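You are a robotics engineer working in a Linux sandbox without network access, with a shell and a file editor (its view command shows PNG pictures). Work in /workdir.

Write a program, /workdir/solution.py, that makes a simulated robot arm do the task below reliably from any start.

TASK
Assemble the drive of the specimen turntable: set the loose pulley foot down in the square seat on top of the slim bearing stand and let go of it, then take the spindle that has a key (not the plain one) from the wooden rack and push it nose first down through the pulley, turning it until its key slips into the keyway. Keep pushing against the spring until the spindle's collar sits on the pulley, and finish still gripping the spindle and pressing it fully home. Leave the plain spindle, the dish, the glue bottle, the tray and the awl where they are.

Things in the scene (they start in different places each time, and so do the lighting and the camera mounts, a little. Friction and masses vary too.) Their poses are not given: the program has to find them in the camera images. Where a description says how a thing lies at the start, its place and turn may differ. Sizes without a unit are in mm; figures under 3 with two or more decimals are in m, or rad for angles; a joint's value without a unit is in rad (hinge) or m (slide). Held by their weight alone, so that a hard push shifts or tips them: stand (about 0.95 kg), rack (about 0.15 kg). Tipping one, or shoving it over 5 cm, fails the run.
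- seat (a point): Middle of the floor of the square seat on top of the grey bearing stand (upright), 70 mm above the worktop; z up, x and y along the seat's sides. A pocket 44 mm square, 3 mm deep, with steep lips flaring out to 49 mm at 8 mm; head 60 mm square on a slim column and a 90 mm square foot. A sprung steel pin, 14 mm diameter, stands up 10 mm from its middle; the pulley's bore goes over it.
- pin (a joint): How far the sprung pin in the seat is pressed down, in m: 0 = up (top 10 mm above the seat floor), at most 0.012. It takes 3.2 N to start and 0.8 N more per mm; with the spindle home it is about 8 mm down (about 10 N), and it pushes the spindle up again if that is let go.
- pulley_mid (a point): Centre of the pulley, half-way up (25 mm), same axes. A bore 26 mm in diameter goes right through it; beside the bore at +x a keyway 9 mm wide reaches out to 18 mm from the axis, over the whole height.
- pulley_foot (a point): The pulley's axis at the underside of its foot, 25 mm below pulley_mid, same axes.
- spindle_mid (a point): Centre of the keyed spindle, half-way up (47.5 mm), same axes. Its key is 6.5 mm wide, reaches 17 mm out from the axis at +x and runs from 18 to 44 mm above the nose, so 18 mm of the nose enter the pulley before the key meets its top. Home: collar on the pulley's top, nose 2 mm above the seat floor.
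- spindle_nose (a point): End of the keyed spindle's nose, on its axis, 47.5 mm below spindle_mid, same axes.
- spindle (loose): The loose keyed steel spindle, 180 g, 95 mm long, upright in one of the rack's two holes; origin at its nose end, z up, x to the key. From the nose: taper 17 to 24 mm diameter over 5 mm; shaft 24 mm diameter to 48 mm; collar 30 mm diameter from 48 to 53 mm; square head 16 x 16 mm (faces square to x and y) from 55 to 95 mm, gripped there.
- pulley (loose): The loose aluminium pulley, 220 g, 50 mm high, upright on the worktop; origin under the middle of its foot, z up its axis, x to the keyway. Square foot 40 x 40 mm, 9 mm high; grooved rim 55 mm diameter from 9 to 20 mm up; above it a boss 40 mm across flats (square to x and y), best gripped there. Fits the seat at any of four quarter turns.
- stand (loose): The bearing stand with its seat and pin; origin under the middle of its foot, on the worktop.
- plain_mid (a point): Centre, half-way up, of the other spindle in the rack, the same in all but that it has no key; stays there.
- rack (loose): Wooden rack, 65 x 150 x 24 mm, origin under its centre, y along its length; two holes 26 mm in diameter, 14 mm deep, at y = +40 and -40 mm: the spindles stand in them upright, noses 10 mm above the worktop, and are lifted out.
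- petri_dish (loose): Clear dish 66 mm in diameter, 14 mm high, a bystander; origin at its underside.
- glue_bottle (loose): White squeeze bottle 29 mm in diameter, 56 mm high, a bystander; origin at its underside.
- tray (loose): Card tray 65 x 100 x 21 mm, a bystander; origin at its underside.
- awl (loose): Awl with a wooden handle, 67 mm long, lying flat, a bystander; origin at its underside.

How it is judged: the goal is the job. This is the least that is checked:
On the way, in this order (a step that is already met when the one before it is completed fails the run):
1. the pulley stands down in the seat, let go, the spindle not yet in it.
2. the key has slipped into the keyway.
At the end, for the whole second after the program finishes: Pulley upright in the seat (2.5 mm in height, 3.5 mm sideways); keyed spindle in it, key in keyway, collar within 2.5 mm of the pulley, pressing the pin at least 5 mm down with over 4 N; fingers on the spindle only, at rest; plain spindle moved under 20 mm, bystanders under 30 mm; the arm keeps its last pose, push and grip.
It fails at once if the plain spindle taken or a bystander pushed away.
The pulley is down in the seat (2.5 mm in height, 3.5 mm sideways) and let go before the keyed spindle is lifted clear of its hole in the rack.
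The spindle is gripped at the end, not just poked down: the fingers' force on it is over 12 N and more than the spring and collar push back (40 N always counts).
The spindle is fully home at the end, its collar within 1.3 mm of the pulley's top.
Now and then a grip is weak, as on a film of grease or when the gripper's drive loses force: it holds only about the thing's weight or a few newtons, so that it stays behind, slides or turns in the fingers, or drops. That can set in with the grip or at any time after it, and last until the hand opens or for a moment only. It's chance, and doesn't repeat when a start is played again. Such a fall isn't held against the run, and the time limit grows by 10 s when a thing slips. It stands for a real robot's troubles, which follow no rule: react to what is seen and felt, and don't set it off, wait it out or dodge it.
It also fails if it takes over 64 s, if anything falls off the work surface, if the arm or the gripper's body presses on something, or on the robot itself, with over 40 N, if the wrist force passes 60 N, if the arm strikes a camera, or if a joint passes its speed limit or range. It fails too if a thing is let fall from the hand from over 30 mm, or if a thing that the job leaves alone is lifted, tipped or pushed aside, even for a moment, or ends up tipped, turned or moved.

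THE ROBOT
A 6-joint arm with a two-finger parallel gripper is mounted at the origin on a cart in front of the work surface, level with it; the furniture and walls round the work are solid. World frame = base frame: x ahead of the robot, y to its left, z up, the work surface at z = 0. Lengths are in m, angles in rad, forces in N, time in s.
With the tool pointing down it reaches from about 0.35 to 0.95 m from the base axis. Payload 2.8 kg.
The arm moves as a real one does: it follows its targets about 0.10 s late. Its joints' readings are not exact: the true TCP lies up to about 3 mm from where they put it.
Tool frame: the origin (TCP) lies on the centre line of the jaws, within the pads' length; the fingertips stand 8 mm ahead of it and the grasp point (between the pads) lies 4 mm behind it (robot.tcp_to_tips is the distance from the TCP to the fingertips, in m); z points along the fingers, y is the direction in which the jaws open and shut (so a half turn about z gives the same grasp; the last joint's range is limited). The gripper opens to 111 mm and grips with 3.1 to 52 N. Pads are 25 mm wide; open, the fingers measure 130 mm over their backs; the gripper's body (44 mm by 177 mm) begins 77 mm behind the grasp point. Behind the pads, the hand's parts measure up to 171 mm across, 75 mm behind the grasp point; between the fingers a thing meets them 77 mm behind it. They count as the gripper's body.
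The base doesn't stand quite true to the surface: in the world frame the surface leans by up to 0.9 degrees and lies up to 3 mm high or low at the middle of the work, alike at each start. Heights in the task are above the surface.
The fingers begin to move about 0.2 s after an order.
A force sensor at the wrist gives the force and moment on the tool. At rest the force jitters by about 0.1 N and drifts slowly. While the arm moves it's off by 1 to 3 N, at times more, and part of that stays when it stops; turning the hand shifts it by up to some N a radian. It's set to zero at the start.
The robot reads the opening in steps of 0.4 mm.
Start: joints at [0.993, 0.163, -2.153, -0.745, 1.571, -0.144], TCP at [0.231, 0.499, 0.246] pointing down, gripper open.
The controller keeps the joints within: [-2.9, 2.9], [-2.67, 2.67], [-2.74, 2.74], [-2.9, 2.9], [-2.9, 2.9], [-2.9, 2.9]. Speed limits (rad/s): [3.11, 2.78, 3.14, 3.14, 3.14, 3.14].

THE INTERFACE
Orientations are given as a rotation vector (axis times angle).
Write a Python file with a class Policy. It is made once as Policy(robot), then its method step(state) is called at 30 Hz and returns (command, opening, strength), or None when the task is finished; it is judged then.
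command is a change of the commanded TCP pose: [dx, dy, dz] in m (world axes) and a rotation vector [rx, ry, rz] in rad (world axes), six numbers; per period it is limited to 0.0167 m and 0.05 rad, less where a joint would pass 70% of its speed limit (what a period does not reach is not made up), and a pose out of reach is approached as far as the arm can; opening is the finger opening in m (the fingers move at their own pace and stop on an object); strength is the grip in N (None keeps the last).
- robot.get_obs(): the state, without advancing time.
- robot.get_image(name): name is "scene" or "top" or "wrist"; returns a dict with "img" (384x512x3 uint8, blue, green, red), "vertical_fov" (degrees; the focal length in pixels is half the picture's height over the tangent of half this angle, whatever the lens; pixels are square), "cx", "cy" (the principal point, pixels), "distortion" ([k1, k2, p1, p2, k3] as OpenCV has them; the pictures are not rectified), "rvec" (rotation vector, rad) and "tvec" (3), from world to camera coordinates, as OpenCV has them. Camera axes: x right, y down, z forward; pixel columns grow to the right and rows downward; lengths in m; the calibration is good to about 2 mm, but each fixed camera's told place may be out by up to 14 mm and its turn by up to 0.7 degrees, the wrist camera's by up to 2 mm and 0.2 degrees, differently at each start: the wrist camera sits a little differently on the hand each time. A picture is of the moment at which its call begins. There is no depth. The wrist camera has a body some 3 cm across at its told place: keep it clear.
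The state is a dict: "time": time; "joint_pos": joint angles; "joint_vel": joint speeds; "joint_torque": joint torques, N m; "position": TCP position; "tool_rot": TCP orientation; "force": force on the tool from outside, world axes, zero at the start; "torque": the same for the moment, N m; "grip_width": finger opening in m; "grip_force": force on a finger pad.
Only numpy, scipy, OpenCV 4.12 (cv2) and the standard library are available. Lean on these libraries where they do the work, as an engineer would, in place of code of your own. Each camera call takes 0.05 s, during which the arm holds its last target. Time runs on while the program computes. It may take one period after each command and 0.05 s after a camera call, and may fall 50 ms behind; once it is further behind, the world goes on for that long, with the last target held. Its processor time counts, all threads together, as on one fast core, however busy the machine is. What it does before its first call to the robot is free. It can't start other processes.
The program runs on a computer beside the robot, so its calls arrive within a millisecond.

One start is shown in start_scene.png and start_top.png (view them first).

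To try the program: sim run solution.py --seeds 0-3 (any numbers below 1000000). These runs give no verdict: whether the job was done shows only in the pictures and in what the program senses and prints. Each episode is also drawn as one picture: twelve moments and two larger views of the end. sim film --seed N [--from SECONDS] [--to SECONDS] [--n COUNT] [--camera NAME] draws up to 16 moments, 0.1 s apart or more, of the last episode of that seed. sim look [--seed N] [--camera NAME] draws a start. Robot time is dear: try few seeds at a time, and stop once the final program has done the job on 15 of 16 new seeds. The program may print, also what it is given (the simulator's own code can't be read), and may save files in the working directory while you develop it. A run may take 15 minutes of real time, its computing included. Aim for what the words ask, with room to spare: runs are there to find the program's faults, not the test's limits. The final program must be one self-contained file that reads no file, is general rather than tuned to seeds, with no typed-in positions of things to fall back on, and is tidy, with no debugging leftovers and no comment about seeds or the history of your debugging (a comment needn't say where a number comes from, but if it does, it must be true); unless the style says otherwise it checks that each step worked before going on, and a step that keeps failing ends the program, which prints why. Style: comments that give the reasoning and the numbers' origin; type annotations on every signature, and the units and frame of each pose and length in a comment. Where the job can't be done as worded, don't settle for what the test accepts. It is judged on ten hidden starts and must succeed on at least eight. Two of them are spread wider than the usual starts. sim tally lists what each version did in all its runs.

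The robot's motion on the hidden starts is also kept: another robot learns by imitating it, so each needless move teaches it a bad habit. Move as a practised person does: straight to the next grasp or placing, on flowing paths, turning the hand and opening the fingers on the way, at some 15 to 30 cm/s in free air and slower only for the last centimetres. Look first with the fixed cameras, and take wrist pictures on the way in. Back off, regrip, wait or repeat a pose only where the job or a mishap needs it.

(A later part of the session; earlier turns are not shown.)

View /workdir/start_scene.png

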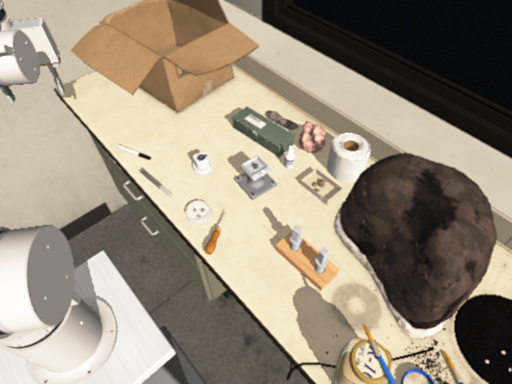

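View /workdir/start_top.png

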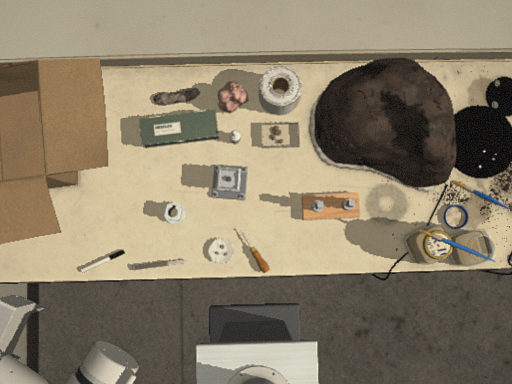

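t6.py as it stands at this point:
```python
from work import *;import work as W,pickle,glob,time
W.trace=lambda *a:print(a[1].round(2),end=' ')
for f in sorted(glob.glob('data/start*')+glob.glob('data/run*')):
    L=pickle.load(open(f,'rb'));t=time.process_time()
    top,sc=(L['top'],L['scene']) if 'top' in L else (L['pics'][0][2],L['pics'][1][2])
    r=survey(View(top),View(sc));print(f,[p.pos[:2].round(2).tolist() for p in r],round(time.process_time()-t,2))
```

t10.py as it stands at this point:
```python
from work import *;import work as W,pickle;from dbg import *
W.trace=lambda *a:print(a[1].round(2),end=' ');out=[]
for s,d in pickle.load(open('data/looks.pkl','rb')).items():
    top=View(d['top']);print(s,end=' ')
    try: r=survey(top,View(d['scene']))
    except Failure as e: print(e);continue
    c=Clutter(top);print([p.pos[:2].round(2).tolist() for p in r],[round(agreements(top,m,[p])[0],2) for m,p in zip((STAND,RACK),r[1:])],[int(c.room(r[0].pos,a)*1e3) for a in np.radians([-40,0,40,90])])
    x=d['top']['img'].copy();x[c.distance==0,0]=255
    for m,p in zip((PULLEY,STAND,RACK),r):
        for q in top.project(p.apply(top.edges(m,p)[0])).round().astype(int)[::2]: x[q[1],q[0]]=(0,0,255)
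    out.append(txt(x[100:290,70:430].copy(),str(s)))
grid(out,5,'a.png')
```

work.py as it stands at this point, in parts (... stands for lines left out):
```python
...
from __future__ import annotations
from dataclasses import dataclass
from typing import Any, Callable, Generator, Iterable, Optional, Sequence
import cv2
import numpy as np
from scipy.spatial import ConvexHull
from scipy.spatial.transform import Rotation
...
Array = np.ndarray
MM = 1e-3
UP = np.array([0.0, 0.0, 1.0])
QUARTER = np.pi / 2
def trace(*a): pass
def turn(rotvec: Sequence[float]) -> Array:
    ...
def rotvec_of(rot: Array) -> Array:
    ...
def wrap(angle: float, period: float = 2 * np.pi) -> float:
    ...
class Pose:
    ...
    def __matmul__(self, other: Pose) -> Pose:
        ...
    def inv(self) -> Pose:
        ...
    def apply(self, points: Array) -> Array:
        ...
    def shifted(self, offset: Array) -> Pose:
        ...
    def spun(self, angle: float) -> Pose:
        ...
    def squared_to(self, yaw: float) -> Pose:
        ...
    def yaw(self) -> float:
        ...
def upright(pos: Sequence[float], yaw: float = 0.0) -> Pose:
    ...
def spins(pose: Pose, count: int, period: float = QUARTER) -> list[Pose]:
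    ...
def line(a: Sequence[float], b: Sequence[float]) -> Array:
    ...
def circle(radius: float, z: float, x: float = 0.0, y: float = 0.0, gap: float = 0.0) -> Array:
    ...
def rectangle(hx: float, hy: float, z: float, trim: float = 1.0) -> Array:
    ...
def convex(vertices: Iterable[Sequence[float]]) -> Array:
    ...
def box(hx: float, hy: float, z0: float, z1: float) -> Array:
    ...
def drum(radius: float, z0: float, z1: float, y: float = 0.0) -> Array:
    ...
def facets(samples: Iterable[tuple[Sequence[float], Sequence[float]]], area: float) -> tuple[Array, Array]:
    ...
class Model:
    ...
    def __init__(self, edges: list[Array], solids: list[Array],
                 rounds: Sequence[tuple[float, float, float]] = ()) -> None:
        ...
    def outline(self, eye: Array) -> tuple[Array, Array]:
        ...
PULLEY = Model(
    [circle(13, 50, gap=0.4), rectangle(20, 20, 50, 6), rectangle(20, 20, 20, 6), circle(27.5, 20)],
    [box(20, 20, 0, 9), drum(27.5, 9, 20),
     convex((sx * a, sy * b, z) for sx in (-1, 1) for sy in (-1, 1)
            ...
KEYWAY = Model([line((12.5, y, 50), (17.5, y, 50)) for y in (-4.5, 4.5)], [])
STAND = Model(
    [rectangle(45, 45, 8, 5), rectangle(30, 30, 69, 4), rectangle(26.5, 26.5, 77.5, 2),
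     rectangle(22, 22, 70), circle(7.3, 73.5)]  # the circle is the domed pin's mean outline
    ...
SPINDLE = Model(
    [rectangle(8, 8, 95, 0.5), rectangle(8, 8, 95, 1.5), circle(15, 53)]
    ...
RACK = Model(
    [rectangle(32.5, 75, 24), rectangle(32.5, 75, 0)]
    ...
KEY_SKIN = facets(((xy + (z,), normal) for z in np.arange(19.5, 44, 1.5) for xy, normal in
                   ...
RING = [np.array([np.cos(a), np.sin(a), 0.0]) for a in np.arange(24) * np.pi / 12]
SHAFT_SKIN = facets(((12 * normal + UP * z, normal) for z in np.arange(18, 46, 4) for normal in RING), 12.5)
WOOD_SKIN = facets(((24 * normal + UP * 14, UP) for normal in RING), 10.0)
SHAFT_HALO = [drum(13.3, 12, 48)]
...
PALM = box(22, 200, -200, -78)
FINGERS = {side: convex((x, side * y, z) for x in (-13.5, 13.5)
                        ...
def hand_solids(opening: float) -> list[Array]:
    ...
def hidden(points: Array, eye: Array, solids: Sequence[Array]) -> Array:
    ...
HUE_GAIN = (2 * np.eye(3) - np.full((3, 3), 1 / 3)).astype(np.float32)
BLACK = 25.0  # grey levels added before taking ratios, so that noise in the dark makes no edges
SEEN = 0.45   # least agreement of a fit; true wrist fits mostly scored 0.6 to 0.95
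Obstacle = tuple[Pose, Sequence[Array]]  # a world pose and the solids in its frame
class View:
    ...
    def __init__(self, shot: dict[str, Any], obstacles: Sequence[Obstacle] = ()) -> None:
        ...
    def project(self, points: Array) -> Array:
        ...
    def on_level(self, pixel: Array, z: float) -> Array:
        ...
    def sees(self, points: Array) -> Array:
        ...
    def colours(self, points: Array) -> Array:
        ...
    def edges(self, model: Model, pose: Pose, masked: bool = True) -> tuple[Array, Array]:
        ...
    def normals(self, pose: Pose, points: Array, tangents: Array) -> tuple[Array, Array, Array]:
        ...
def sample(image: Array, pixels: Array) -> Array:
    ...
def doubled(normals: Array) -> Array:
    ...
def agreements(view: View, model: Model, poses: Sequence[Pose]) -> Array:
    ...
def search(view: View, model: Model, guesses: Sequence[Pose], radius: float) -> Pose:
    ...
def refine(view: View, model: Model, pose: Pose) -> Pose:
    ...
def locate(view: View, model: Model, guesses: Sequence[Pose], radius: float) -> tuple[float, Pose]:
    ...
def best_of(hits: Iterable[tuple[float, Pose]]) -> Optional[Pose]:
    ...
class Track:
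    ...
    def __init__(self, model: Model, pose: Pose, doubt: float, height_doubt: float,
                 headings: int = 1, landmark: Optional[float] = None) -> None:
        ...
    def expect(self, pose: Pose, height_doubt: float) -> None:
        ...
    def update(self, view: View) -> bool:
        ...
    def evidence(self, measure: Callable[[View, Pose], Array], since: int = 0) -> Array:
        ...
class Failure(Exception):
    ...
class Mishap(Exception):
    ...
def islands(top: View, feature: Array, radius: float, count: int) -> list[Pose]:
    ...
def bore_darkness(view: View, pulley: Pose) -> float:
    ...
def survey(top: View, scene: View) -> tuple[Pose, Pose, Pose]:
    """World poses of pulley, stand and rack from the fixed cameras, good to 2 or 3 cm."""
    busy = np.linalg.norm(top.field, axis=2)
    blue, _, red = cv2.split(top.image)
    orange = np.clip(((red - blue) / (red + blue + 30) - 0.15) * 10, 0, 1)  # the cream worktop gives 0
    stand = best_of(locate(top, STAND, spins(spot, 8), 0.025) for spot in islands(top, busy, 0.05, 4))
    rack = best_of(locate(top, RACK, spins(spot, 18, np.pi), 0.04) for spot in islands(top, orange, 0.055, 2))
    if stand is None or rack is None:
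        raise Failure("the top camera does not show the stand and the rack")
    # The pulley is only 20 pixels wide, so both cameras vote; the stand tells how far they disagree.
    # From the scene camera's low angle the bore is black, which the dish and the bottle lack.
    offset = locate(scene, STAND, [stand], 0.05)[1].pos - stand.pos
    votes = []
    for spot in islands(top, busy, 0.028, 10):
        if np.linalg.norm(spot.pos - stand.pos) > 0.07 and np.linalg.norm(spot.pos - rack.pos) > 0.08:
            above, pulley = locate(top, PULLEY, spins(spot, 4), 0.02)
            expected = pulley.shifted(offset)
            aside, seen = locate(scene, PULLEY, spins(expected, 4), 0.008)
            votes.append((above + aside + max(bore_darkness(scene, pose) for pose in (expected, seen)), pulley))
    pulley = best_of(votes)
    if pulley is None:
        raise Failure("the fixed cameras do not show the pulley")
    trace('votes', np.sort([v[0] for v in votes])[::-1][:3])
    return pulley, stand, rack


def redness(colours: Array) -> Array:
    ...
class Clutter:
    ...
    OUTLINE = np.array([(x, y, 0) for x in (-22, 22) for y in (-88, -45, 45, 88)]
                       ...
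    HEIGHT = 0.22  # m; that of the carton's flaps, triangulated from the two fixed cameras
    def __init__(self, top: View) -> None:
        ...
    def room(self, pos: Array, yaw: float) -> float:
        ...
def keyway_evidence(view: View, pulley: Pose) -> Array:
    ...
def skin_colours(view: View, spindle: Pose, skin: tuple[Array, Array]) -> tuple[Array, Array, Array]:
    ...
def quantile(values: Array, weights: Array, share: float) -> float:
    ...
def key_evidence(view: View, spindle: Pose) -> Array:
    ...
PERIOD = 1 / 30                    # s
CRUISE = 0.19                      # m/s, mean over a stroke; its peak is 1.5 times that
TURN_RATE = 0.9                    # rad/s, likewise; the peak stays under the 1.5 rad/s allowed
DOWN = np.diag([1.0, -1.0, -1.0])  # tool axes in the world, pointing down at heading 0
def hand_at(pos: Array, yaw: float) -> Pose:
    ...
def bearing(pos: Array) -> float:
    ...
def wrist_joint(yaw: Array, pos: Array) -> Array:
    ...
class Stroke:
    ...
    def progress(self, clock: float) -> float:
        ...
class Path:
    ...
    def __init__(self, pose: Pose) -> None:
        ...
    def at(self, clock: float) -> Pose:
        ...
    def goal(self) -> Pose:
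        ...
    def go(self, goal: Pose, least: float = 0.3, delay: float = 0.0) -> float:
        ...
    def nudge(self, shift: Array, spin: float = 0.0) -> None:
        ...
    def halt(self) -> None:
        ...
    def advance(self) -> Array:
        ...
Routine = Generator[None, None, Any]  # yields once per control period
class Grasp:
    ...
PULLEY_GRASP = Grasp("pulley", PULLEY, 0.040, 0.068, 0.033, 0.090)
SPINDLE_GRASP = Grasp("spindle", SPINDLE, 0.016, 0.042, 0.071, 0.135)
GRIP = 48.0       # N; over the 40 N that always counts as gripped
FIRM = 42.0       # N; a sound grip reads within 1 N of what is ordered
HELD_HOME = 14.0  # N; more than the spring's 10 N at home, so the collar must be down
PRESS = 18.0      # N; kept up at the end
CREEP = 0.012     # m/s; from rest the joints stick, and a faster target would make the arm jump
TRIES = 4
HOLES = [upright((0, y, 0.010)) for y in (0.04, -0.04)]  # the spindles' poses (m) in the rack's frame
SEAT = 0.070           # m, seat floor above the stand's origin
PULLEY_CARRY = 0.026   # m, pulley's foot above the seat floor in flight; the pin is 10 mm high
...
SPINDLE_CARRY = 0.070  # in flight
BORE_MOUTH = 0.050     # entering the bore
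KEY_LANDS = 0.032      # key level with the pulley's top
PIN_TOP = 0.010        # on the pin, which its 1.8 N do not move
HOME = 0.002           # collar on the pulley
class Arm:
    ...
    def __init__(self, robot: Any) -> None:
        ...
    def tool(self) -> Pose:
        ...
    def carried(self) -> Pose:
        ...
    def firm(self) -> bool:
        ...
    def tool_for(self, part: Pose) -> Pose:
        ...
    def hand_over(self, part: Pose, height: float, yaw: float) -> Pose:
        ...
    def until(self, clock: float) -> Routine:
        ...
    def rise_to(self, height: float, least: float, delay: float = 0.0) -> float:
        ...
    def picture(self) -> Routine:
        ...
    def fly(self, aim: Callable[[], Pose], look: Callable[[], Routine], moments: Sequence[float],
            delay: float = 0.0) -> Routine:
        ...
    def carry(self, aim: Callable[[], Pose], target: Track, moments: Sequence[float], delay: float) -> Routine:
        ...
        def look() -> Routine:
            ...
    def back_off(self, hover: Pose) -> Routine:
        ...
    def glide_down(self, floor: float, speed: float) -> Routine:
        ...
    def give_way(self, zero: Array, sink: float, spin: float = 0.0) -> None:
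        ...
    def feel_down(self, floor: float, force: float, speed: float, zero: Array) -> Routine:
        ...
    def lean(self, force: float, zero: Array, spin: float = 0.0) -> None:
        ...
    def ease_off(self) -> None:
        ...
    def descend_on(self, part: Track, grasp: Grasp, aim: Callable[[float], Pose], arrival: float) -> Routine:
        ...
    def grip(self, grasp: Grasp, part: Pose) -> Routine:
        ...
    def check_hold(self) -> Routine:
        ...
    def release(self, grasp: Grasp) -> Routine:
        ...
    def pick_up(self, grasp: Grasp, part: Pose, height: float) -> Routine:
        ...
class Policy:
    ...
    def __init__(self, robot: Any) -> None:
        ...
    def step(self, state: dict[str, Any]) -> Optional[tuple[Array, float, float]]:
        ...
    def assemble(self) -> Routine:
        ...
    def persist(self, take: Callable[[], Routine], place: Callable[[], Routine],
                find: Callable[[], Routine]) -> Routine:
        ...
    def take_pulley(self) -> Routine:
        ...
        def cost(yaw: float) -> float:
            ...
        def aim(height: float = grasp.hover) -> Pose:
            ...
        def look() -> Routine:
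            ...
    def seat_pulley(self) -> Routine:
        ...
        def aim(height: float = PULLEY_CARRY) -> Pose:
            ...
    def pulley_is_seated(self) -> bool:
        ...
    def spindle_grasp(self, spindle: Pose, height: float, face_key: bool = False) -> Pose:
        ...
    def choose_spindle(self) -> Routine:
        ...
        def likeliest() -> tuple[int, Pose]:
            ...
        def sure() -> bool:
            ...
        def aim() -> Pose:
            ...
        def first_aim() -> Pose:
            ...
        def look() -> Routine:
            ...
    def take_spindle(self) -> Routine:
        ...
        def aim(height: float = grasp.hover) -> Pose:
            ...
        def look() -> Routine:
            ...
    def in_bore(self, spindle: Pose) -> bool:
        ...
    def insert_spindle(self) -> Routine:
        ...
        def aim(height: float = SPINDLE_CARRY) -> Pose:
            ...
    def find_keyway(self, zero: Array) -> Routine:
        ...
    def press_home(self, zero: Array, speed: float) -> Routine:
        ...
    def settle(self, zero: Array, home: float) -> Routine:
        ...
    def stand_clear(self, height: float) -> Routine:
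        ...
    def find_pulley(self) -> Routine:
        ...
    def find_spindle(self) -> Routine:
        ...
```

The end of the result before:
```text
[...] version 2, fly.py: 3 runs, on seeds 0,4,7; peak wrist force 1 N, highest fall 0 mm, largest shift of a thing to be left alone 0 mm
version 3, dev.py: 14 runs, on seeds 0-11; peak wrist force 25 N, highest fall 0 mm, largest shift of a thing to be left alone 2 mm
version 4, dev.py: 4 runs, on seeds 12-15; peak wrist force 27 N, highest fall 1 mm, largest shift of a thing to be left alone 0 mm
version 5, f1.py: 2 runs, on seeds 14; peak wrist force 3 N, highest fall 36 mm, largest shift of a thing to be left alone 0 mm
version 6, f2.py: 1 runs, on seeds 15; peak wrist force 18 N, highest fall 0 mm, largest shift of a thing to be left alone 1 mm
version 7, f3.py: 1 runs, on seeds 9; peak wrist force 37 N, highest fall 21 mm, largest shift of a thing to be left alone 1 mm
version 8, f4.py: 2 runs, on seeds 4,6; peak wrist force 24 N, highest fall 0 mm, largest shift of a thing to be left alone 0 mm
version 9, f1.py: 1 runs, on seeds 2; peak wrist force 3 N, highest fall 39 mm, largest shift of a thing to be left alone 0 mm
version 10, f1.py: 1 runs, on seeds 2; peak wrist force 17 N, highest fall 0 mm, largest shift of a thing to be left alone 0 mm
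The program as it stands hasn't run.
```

```bash
cd /workdir && sed -n '868,1056p' work.py
```

```text
        push = (self.state["force"] - zero)[2]
        lack = np.clip(push, force, 1.4 * force) - push
        self.give_way(zero, np.clip(0.001 * lack, -0.008, 0.006), spin)

    def ease_off(self) -> None:
        """Take back the lead that the target has over the arm, which would add to a contact force."""
        self.path.nudge(UP * (self.tool.pos[2] - self.path.now.pos[2]))

    # Holding.

    def descend_on(self, part: Track, grasp: Grasp, aim: Callable[[float], Pose], arrival: float) -> Routine:
        """Round the end of a flight, due at arrival, into the descent on a part, with one last look.

        aim gives the tool's world pose for a TCP height (m) above the part's origin.
        """
        yield from self.until(arrival - 0.25)
        down = self.path.go(aim(grasp.height), 0.8)
        yield from self.until(arrival)
        part.update((yield from self.picture()))
        down = self.path.go(aim(grasp.height), max(0.3, down - self.path.clock))
        # The fingers start 0.2 s late, so they are ordered shut just before the hand arrives.
        yield from self.until(down - 0.2)
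        self.opening = 0.0
        yield

    def grip(self, grasp: Grasp, part: Pose) -> Routine:
        """Close on a part standing at a world pose and measure how it sits in the fingers."""
        self.opening = 0.0
        deadline = self.path.clock + 1.2
        while self.state["grip_force"] < 2.0 and self.path.clock < deadline:
            yield
        view = yield from self.picture()
        self.in_hand = self.tool.inv() @ part
        if abs(self.state["grip_width"] - grasp.width) > 0.003:
            raise Mishap(f"the fingers missed the {grasp.name}")
        score, seen = locate(view, grasp.model, [part], 0.004)
        trace('grip', grasp, view, seen, 1, score)
        # The pads have squared the part to the hand, whatever the fit says.
        seen = seen.spun(wrap(self.tool.yaw - seen.yaw, QUARTER))
        self.held, self.in_hand, self.faltered = grasp, self.tool.inv() @ seen, False
        self.hold_score = agreements(view, grasp.model, [seen])[0]
        self.jaw_centre = float(np.clip(self.in_hand.pos[1], -0.003, 0.003))

    def check_hold(self) -> Routine:
        """Picture the held part and follow it if it has slid along the fingers or swung between the pads.

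        Returns the View, with the part marked as standing in the way, and whether it had moved.
        """
        view = yield from self.picture()
        model, tool, moved = self.held.model, self.tool, False
        self.faltered = not self.firm
        score = agreements(view, model, [self.carried])[0]
        trace('hold', self.held, view, self.carried, self.hold_score, score)
        if score < 0.8 * self.hold_score:
            # Swinging is rarer than sliding and looks much like it, so it is handicapped.
            moves = [(slide, swing) for slide in (0, *np.arange(-0.009, 0.031, 0.0015))
                     for swing in (0, -0.07, 0.07, -0.15, 0.15)]
            holds = [Pose(turn((0, swing, 0)), UP * slide) @ self.in_hand for slide, swing in moves]
            scores = agreements(view, model, [tool @ hold for hold in holds])
            best = int(np.argmax(scores - 0.4 * np.abs(np.array(moves)[:, 1])))
            moved = scores[best] > max(score + 0.12, SEEN)
            trace('slide', moved, np.array(moves[best]), scores[best])
            if moved:
                self.in_hand, self.hold_score = holds[best], scores[best]
        view.obstacles.append((tool @ self.in_hand, model.solids))
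        yield
        return view, moved

    def release(self, grasp: Grasp) -> Routine:
        """Open the fingers until they are clear of the part."""
        self.held, self.opening = None, grasp.opening
        deadline = self.path.clock + 1.0
        while self.state["grip_width"] < grasp.width + 0.003 and self.path.clock < deadline:
            yield

    def pick_up(self, grasp: Grasp, part: Pose, height: float) -> Routine:
        """Grip a part standing at a world pose and start it up to a TCP height (m, world).

        A part that does not come along in a firm grip is set back and gripped afresh.
        """
        hand = self.path.goal
        for _ in range(TRIES):
            yield from self.grip(grasp, part)
            # The first 20 mm are gentle: a swerve there would drag the light rack along.
            check = self.rise_to(hand.pos[2] + 0.02, 0.5) - 0.22
            self.rise_to(max(height, hand.pos[2] + 0.02), 0.7, 0.3)
            while self.path.clock < check and not self.faltered:
                yield
            if not self.faltered and not (yield from self.check_hold())[1] and self.firm:
                return
            print(f"Gripping again: the {grasp.name} is not firmly held")
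            self.path.halt()
            yield from self.until(self.path.clock + 0.2)
            yield from self.feel_down(hand.pos[2] + 0.002, 5.0, 0.025, self.state["force"])
            self.ease_off()
            yield from self.release(grasp)
            yield from self.until(self.path.go(hand, 0.3) - 0.1)
        raise Failure(f"the {grasp.name} cannot be gripped firmly")


class Policy:
    """The job, step by step: the pulley into the seat, then the keyed spindle through it."""

    # Set as the job goes on:
    clutter: Clutter
    pulley: Track
    stand: Track
    rack: Track
    spindle_hole: Pose  # world; where the keyed spindle stood in the rack

    def __init__(self, robot: Any) -> None:
        self.arm = Arm(robot)
        self.spindle: Optional[Track] = None  # the keyed one, x towards its key, once told apart
        self.job = self.assemble()

    def step(self, state: dict[str, Any]) -> Optional[tuple[Array, float, float]]:
        """One control period: (pose change in m and rad, opening in m, grip in N), or None when over."""
        arm = self.arm
        arm.state = state
        arm.faltered |= arm.held is not None and not arm.firm
        try:
            if arm.held and state["grip_width"] < arm.held.width - 0.005:
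                name, arm.held = arm.held.name, None
                self.job.throw(Mishap(f"the {name} slipped out of the fingers"))
            else:
                next(self.job)
        except StopIteration:
            return None
        except Failure as failure:
            print(f"Giving up: {failure}")
            return None
        return arm.path.advance(), arm.opening, GRIP

    def assemble(self) -> Routine:
        """The whole job."""
        top, scene = (View(self.arm.robot.get_image(name)) for name in ("top", "scene"))
        pulley, stand, rack = survey(top, scene)
        self.clutter = Clutter(top)
        self.pulley = Track(PULLEY, pulley, 0.035, 0.005, headings=6)
        self.stand = Track(STAND, stand, 0.035, 0.005)
        yield from self.persist(self.take_pulley, self.seat_pulley, self.find_pulley)
        # The top camera's error and the worktop's height are much the same for all three parts.
        self.rack = Track(RACK, rack.shifted(self.stand.pose.pos - stand.pos), 0.02, 0.0015)
        yield from self.persist(self.take_spindle, self.insert_spindle, self.find_spindle)

    def persist(self, take: Callable[[], Routine], place: Callable[[], Routine],
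                find: Callable[[], Routine]) -> Routine:
        """Take a part and place it; after a mishap, go on from wherever the part then is.

        find looks for a part that is not in the hand, and returns True if it is in place after all.
        """
        for tries_left in reversed(range(TRIES)):
            try:
                if not self.arm.held:
                    yield from take()
                yield from place()
                return
            except Mishap as mishap:
                if not tries_left:
                    raise Failure(f"{mishap}, on the last of {TRIES} tries") from mishap
                print(f"Trying again: {mishap}")
                self.arm.path.halt()
            if not self.arm.held and (yield from find()):
                return

    # The pulley.

    def take_pulley(self) -> Routine:
        """Fly to the pulley, grip it across two flats of its boss and start it upwards."""
        arm, pulley, grasp = self.arm, self.pulley, PULLEY_GRASP
        guess = pulley.pose.pos
        # Best is the heading that it will have at the stand: that keeps the stand in view beside the fingers.
        best = bearing(self.stand.pose.pos) + 0.1
        heading, chosen = best, False

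        def cost(yaw: float) -> float:
            return abs(yaw - best) + 200 * max(0.0, 0.012 - self.clutter.room(guess, yaw))

        def aim(height: float = grasp.hover) -> Pose:
            nonlocal heading, chosen
            if pulley.headings == 1:
                heading += wrap(pulley.pose.yaw - heading, QUARTER)
                if not chosen:
                    heading, chosen = min(heading + QUARTER * np.arange(-1, 2), key=cost), True
            return arm.hand_over(pulley.pose, height, heading)

        def look() -> Routine:
            view = yield from arm.picture()
            pulley.update(view)
```

```bash
cd /workdir && python - <<'E'
s=open('work.py').read()
s=s.replace("]) + 0.3\n        big","]) + 0.13\n        big")
old=s[s.index("            expected = pulley.shifted(offset)"):s.index("    pulley = best_of(votes)")]
new='''            expected = pulley.shifted(offset)
            darkest = max((expected.shifted(step) for step in steps), key=lambda pose: bore_darkness(scene, pose))
            fits = [locate(scene, PULLEY, spins(pose, 4), radius) for pose, radius in ((expected, 0.015), (darkest, 0.003))]
            votes.append((above + max(aside + bore_darkness(scene, pose) for aside, pose in fits), pulley))
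'''
s=s.replace(old,new)
s=s.replace("    votes = []\n","    steps = [np.array([x, y, 0]) * MM for x in range(-18, 19, 6) for y in range(-18, 19, 6)]\n    votes = []\n")
open('work.py','w').write(s)
E
python t6.py; python t10.py
```

```text
[1.91 0.88 0.78] data/run_175a.pkl [[0.58, 0.25], [0.57, 0.1], [0.5, -0.11]] 1.12
[2.14 0.93 0.71] data/run_17cc.pkl [[0.57, 0.29], [0.52, 0.07], [0.45, -0.16]] 0.85
[1.99 0.93 0.78] data/run_1c01.pkl [[0.45, 0.24], [0.54, 0.08], [0.47, -0.2]] 0.74
[2.06 0.95 0.82] data/run_26e8.pkl [[0.47, 0.31], [0.55, -0.06], [0.41, -0.27]] 0.81
[1.8  0.79 0.77] data/run_2715.pkl [[0.53, 0.18], [0.52, 0.07], [0.42, -0.14]] 0.86
[2.03 0.99 0.88] data/run_35f2.pkl [[0.56, 0.18], [0.55, 0.03], [0.52, -0.21]] 0.75
[1.57 0.75 0.74] data/run_3773.pkl [[0.56, 0.2], [0.55, -0.01], [0.46, -0.23]] 0.79
[1.9  1.02 0.86] data/run_5717.pkl [[0.5, 0.22], [0.54, 0.06], [0.45, -0.21]] 0.68
[1.9  1.06 0.74] data/run_91c0.pkl [[0.47, 0.3], [0.47, 0.1], [0.4, -0.16]] 0.74
[1.94 0.85 0.82] data/run_9dac.pkl [[0.54, 0.26], [0.41, -0.05], [0.39, -0.27]] 0.82
[1.86 0.94 0.84] data/run_cdda.pkl [[0.47, 0.19], [0.58, 0.02], [0.49, -0.2]] 0.65
[1.89 0.88 0.71] data/run_d66f.pkl [[0.46, 0.33], [0.45, -0.05], [0.38, -0.29]] 0.75
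[1.62 0.93 0.76] data/run_dfed.pkl [[0.48, 0.29], [0.55, 0.09], [0.47, -0.09]] 0.73
[1.88 0.73 0.7 ] data/run_e25e.pkl [[0.51, 0.29], [0.55, -0.07], [0.43, -0.25]] 0.68
[2.02 0.83 0.77] data/run_fa88.pkl [[0.48, 0.29], [0.58, 0.09], [0.55, -0.14]] 0.71
[1.94 0.86 0.73] data/run_ff5d.pkl [[0.48, 0.21], [0.51, 0.01], [0.38, -0.21]] 0.61
[1.62 0.94 0.77] data/start0.pkl [[0.48, 0.29], [0.55, 0.09], [0.47, -0.09]] 0.71
[1.9  0.83 0.8 ] data/start1.pkl [[0.58, 0.25], [0.57, 0.1], [0.5, -0.11]] 0.73
[1.99 0.92 0.79] data/start2.pkl [[0.45, 0.24], [0.54, 0.08], [0.47, -0.2]] 0.64
[2.02 0.8  0.78] data/start3.pkl [[0.48, 0.29], [0.58, 0.09], [0.55, -0.14]] 0.74
[1.94 0.86 0.8 ] data/start4.pkl [[0.48, 0.21], [0.51, 0.01], [0.38, -0.21]] 0.7
[1.57 0.76 0.75] data/start5.pkl [[0.56, 0.2], [0.55, -0.01], [0.46, -0.23]] 0.81
[1.9  1.06 0.73] data/start6.pkl [[0.47, 0.3], [0.47, 0.1], [0.4, -0.16]] 0.75
[1.89 0.86 0.73] data/start7.pkl [[0.46, 0.33], [0.45, -0.05], [0.38, -0.29]] 0.75
101 [2.06 0.98 0.94] [[0.43, 0.25], [0.49, -0.06], [0.41, -0.29]] [np.float64(0.69), np.float64(0.82)] [95, 98, 96, 95]
102 [1.69 1.01 0.78] [[0.51, 0.27], [0.49, 0.04], [0.48, -0.21]] [np.float64(0.73), np.float64(0.84)] [14, 42, 15, 33]
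103 [1.74 0.97 0.95] [[0.51, 0.31], [0.45, -0.07], [0.4, -0.28]] [np.float64(0.56), np.float64(0.84)] [23, 18, 19, 14]
104 [2.09 0.95 0.89] [[0.46, 0.25], [0.58, 0.03], [0.49, -0.19]] [np.float64(0.62), np.float64(0.8)] [74, 83, 75, 72]
105 [1.32 0.95 0.83] [[0.55, 0.32], [0.52, 0.1], [0.44, -0.18]] [np.float64(0.72), np.float64(0.88)] [0, 0, 0, 0]
106 [1.94 1.14 1.01] [[0.52, 0.23], [0.56, -0.03], [0.43, -0.24]] [np.float64(0.62), np.float64(0.89)] [31, 56, 28, 56]
107 [1.07 0.7  0.69] [[0.53, 0.17], [0.54, 0.07], [0.43, -0.14]] [np.float64(0.63), np.float64(0.88)] [92, 93, 100, 103]
108 [1.33 0.82 0.66] [[0.49, 0.19], [0.56, -0.07], [0.45, -0.3]] [np.float64(0.7), np.float64(0.87)] [89, 104, 86, 114]
109 [2.17 0.98 0.87] [[0.43, 0.08], [0.49, -0.03], [0.41, -0.25]] [np.float64(0.54), np.float64(0.9)] [198, 202, 208, 212]
110 [1.83 0.83 0.8 ] [[0.58, 0.3], [0.63, 0.08], [0.49, -0.15]] [np.float64(0.76), np.float64(0.88)] [0, 0, 0, 0]
111 [1.71 0.75 0.72] [[0.57, 0.12], [0.55, 0.01], [0.48, -0.2]] [np.float64(0.67), np.float64(0.88)] [115, 115, 133, 121]
112 [1.07 0.96 0.78] [[0.54, 0.2], [0.47, 0.11], [0.41, -0.13]] [np.float64(0.72), np.float64(0.9)] [56, 63, 65, 72]
113 [1.21 0.98 0.91] [[0.43, 0.18], [0.53, 0.01], [0.46, -0.18]] [np.float64(0.62), np.float64(0.91)] [127, 150, 128, 140]
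114 [1.42 0.81 0.74] [[0.45, 0.29], [0.53, -0.06], [0.47, -0.28]] [np.float64(0.61), np.float64(0.86)] [51, 68, 48, 62]
115 [1.68 0.62 0.56] [[0.41, 0.09], [0.6, 0.07], [0.49, -0.17]] [np.float64(0.66), np.float64(0.9)] [210, 224, 216, 234]
116 [1.07 1.   0.81] [[0.69, 0.02], [0.5, 0.0], [0.44, -0.26]] [np.float64(0.61), np.float64(0.83)] [210, 202, 207, 199]
117 [1.8  0.7  0.66] [[0.59, 0.1], [0.57, -0.0], [0.44, -0.2]] [np.float64(0.76), np.float64(0.85)] [122, 116, 140, 118]
118 [1.74 1.32 0.89] [[0.47, 0.11], [0.57, 0.13], [0.46, -0.11]] [np.float64(0.61), np.float64(0.9)] [156, 156, 166, 167]
119 [2.04 0.84 0.82] [[0.46, 0.21], [0.55, 0.05], [0.44, -0.17]] [np.float64(0.63), np.float64(0.9)] [92, 122, 94, 112]
120 [1.92 0.92 0.9 ] [[0.52, 0.2], [0.59, 0.05], [0.52, -0.13]] [np.float64(0.59), np.float64(0.87)] [50, 64, 59, 74]
121 [1.28 1.   0.97] [[0.48, 0.34], [0.52, -0.05], [0.41, -0.29]] [np.float64(0.71), np.float64(0.87)] [32, 25, 36, 23]
122 [2.09 0.93 0.8 ] [[0.53, 0.14], [0.51, -0.11], [0.43, -0.29]] [np.float64(0.62), np.float64(0.86)] [124, 125, 132, 132]
123 [1.94 0.9  0.83] [[0.5, 0.32], [0.49, 0.04], [0.42, -0.12]] [np.float64(0.69), np.float64(0.86)] [25, 18, 21, 17]
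124 [1.92 0.81 0.77] [[0.52, 0.19], [0.57, 0.01], [0.47, -0.25]] [np.float64(0.63), np.float64(0.88)] [57, 67, 67, 77]
125 [1.81 0.86 0.75] [[0.48, 0.15], [0.61, 0.06], [0.49, -0.19]] [np.float64(0.64), np.float64(0.9)] [117, 126, 128, 136]
126 [1.78 0.93 0.93] [[0.51, 0.23], [0.49, 0.09], [0.45, -0.19]] [np.float64(0.73), np.float64(0.88)] [57, 78, 53, 80]
127 [1.75 0.75 0.73] [[0.44, 0.19], [0.54, -0.06], [0.48, -0.29]] [np.float64(0.63), np.float64(0.87)] [115, 142, 117, 132]
128 [2.1  0.93 0.85] [[0.55, 0.11], [0.59, -0.03], [0.51, -0.26]] [np.float64(0.66), np.float64(0.85)] [128, 129, 141, 136]
129 [1.24 0.86 0.86] [[0.49, 0.22], [0.5, -0.02], [0.46, -0.24]] [np.float64(0.74), np.float64(0.84)] [74, 103, 72, 99]
130 [1.72 1.42 1.07] [[0.53, 0.11], [0.44, -0.06], [0.39, -0.29]] [np.float64(0.66), np.float64(0.81)] [133, 134, 144, 140]
```

View /workdir/a.png

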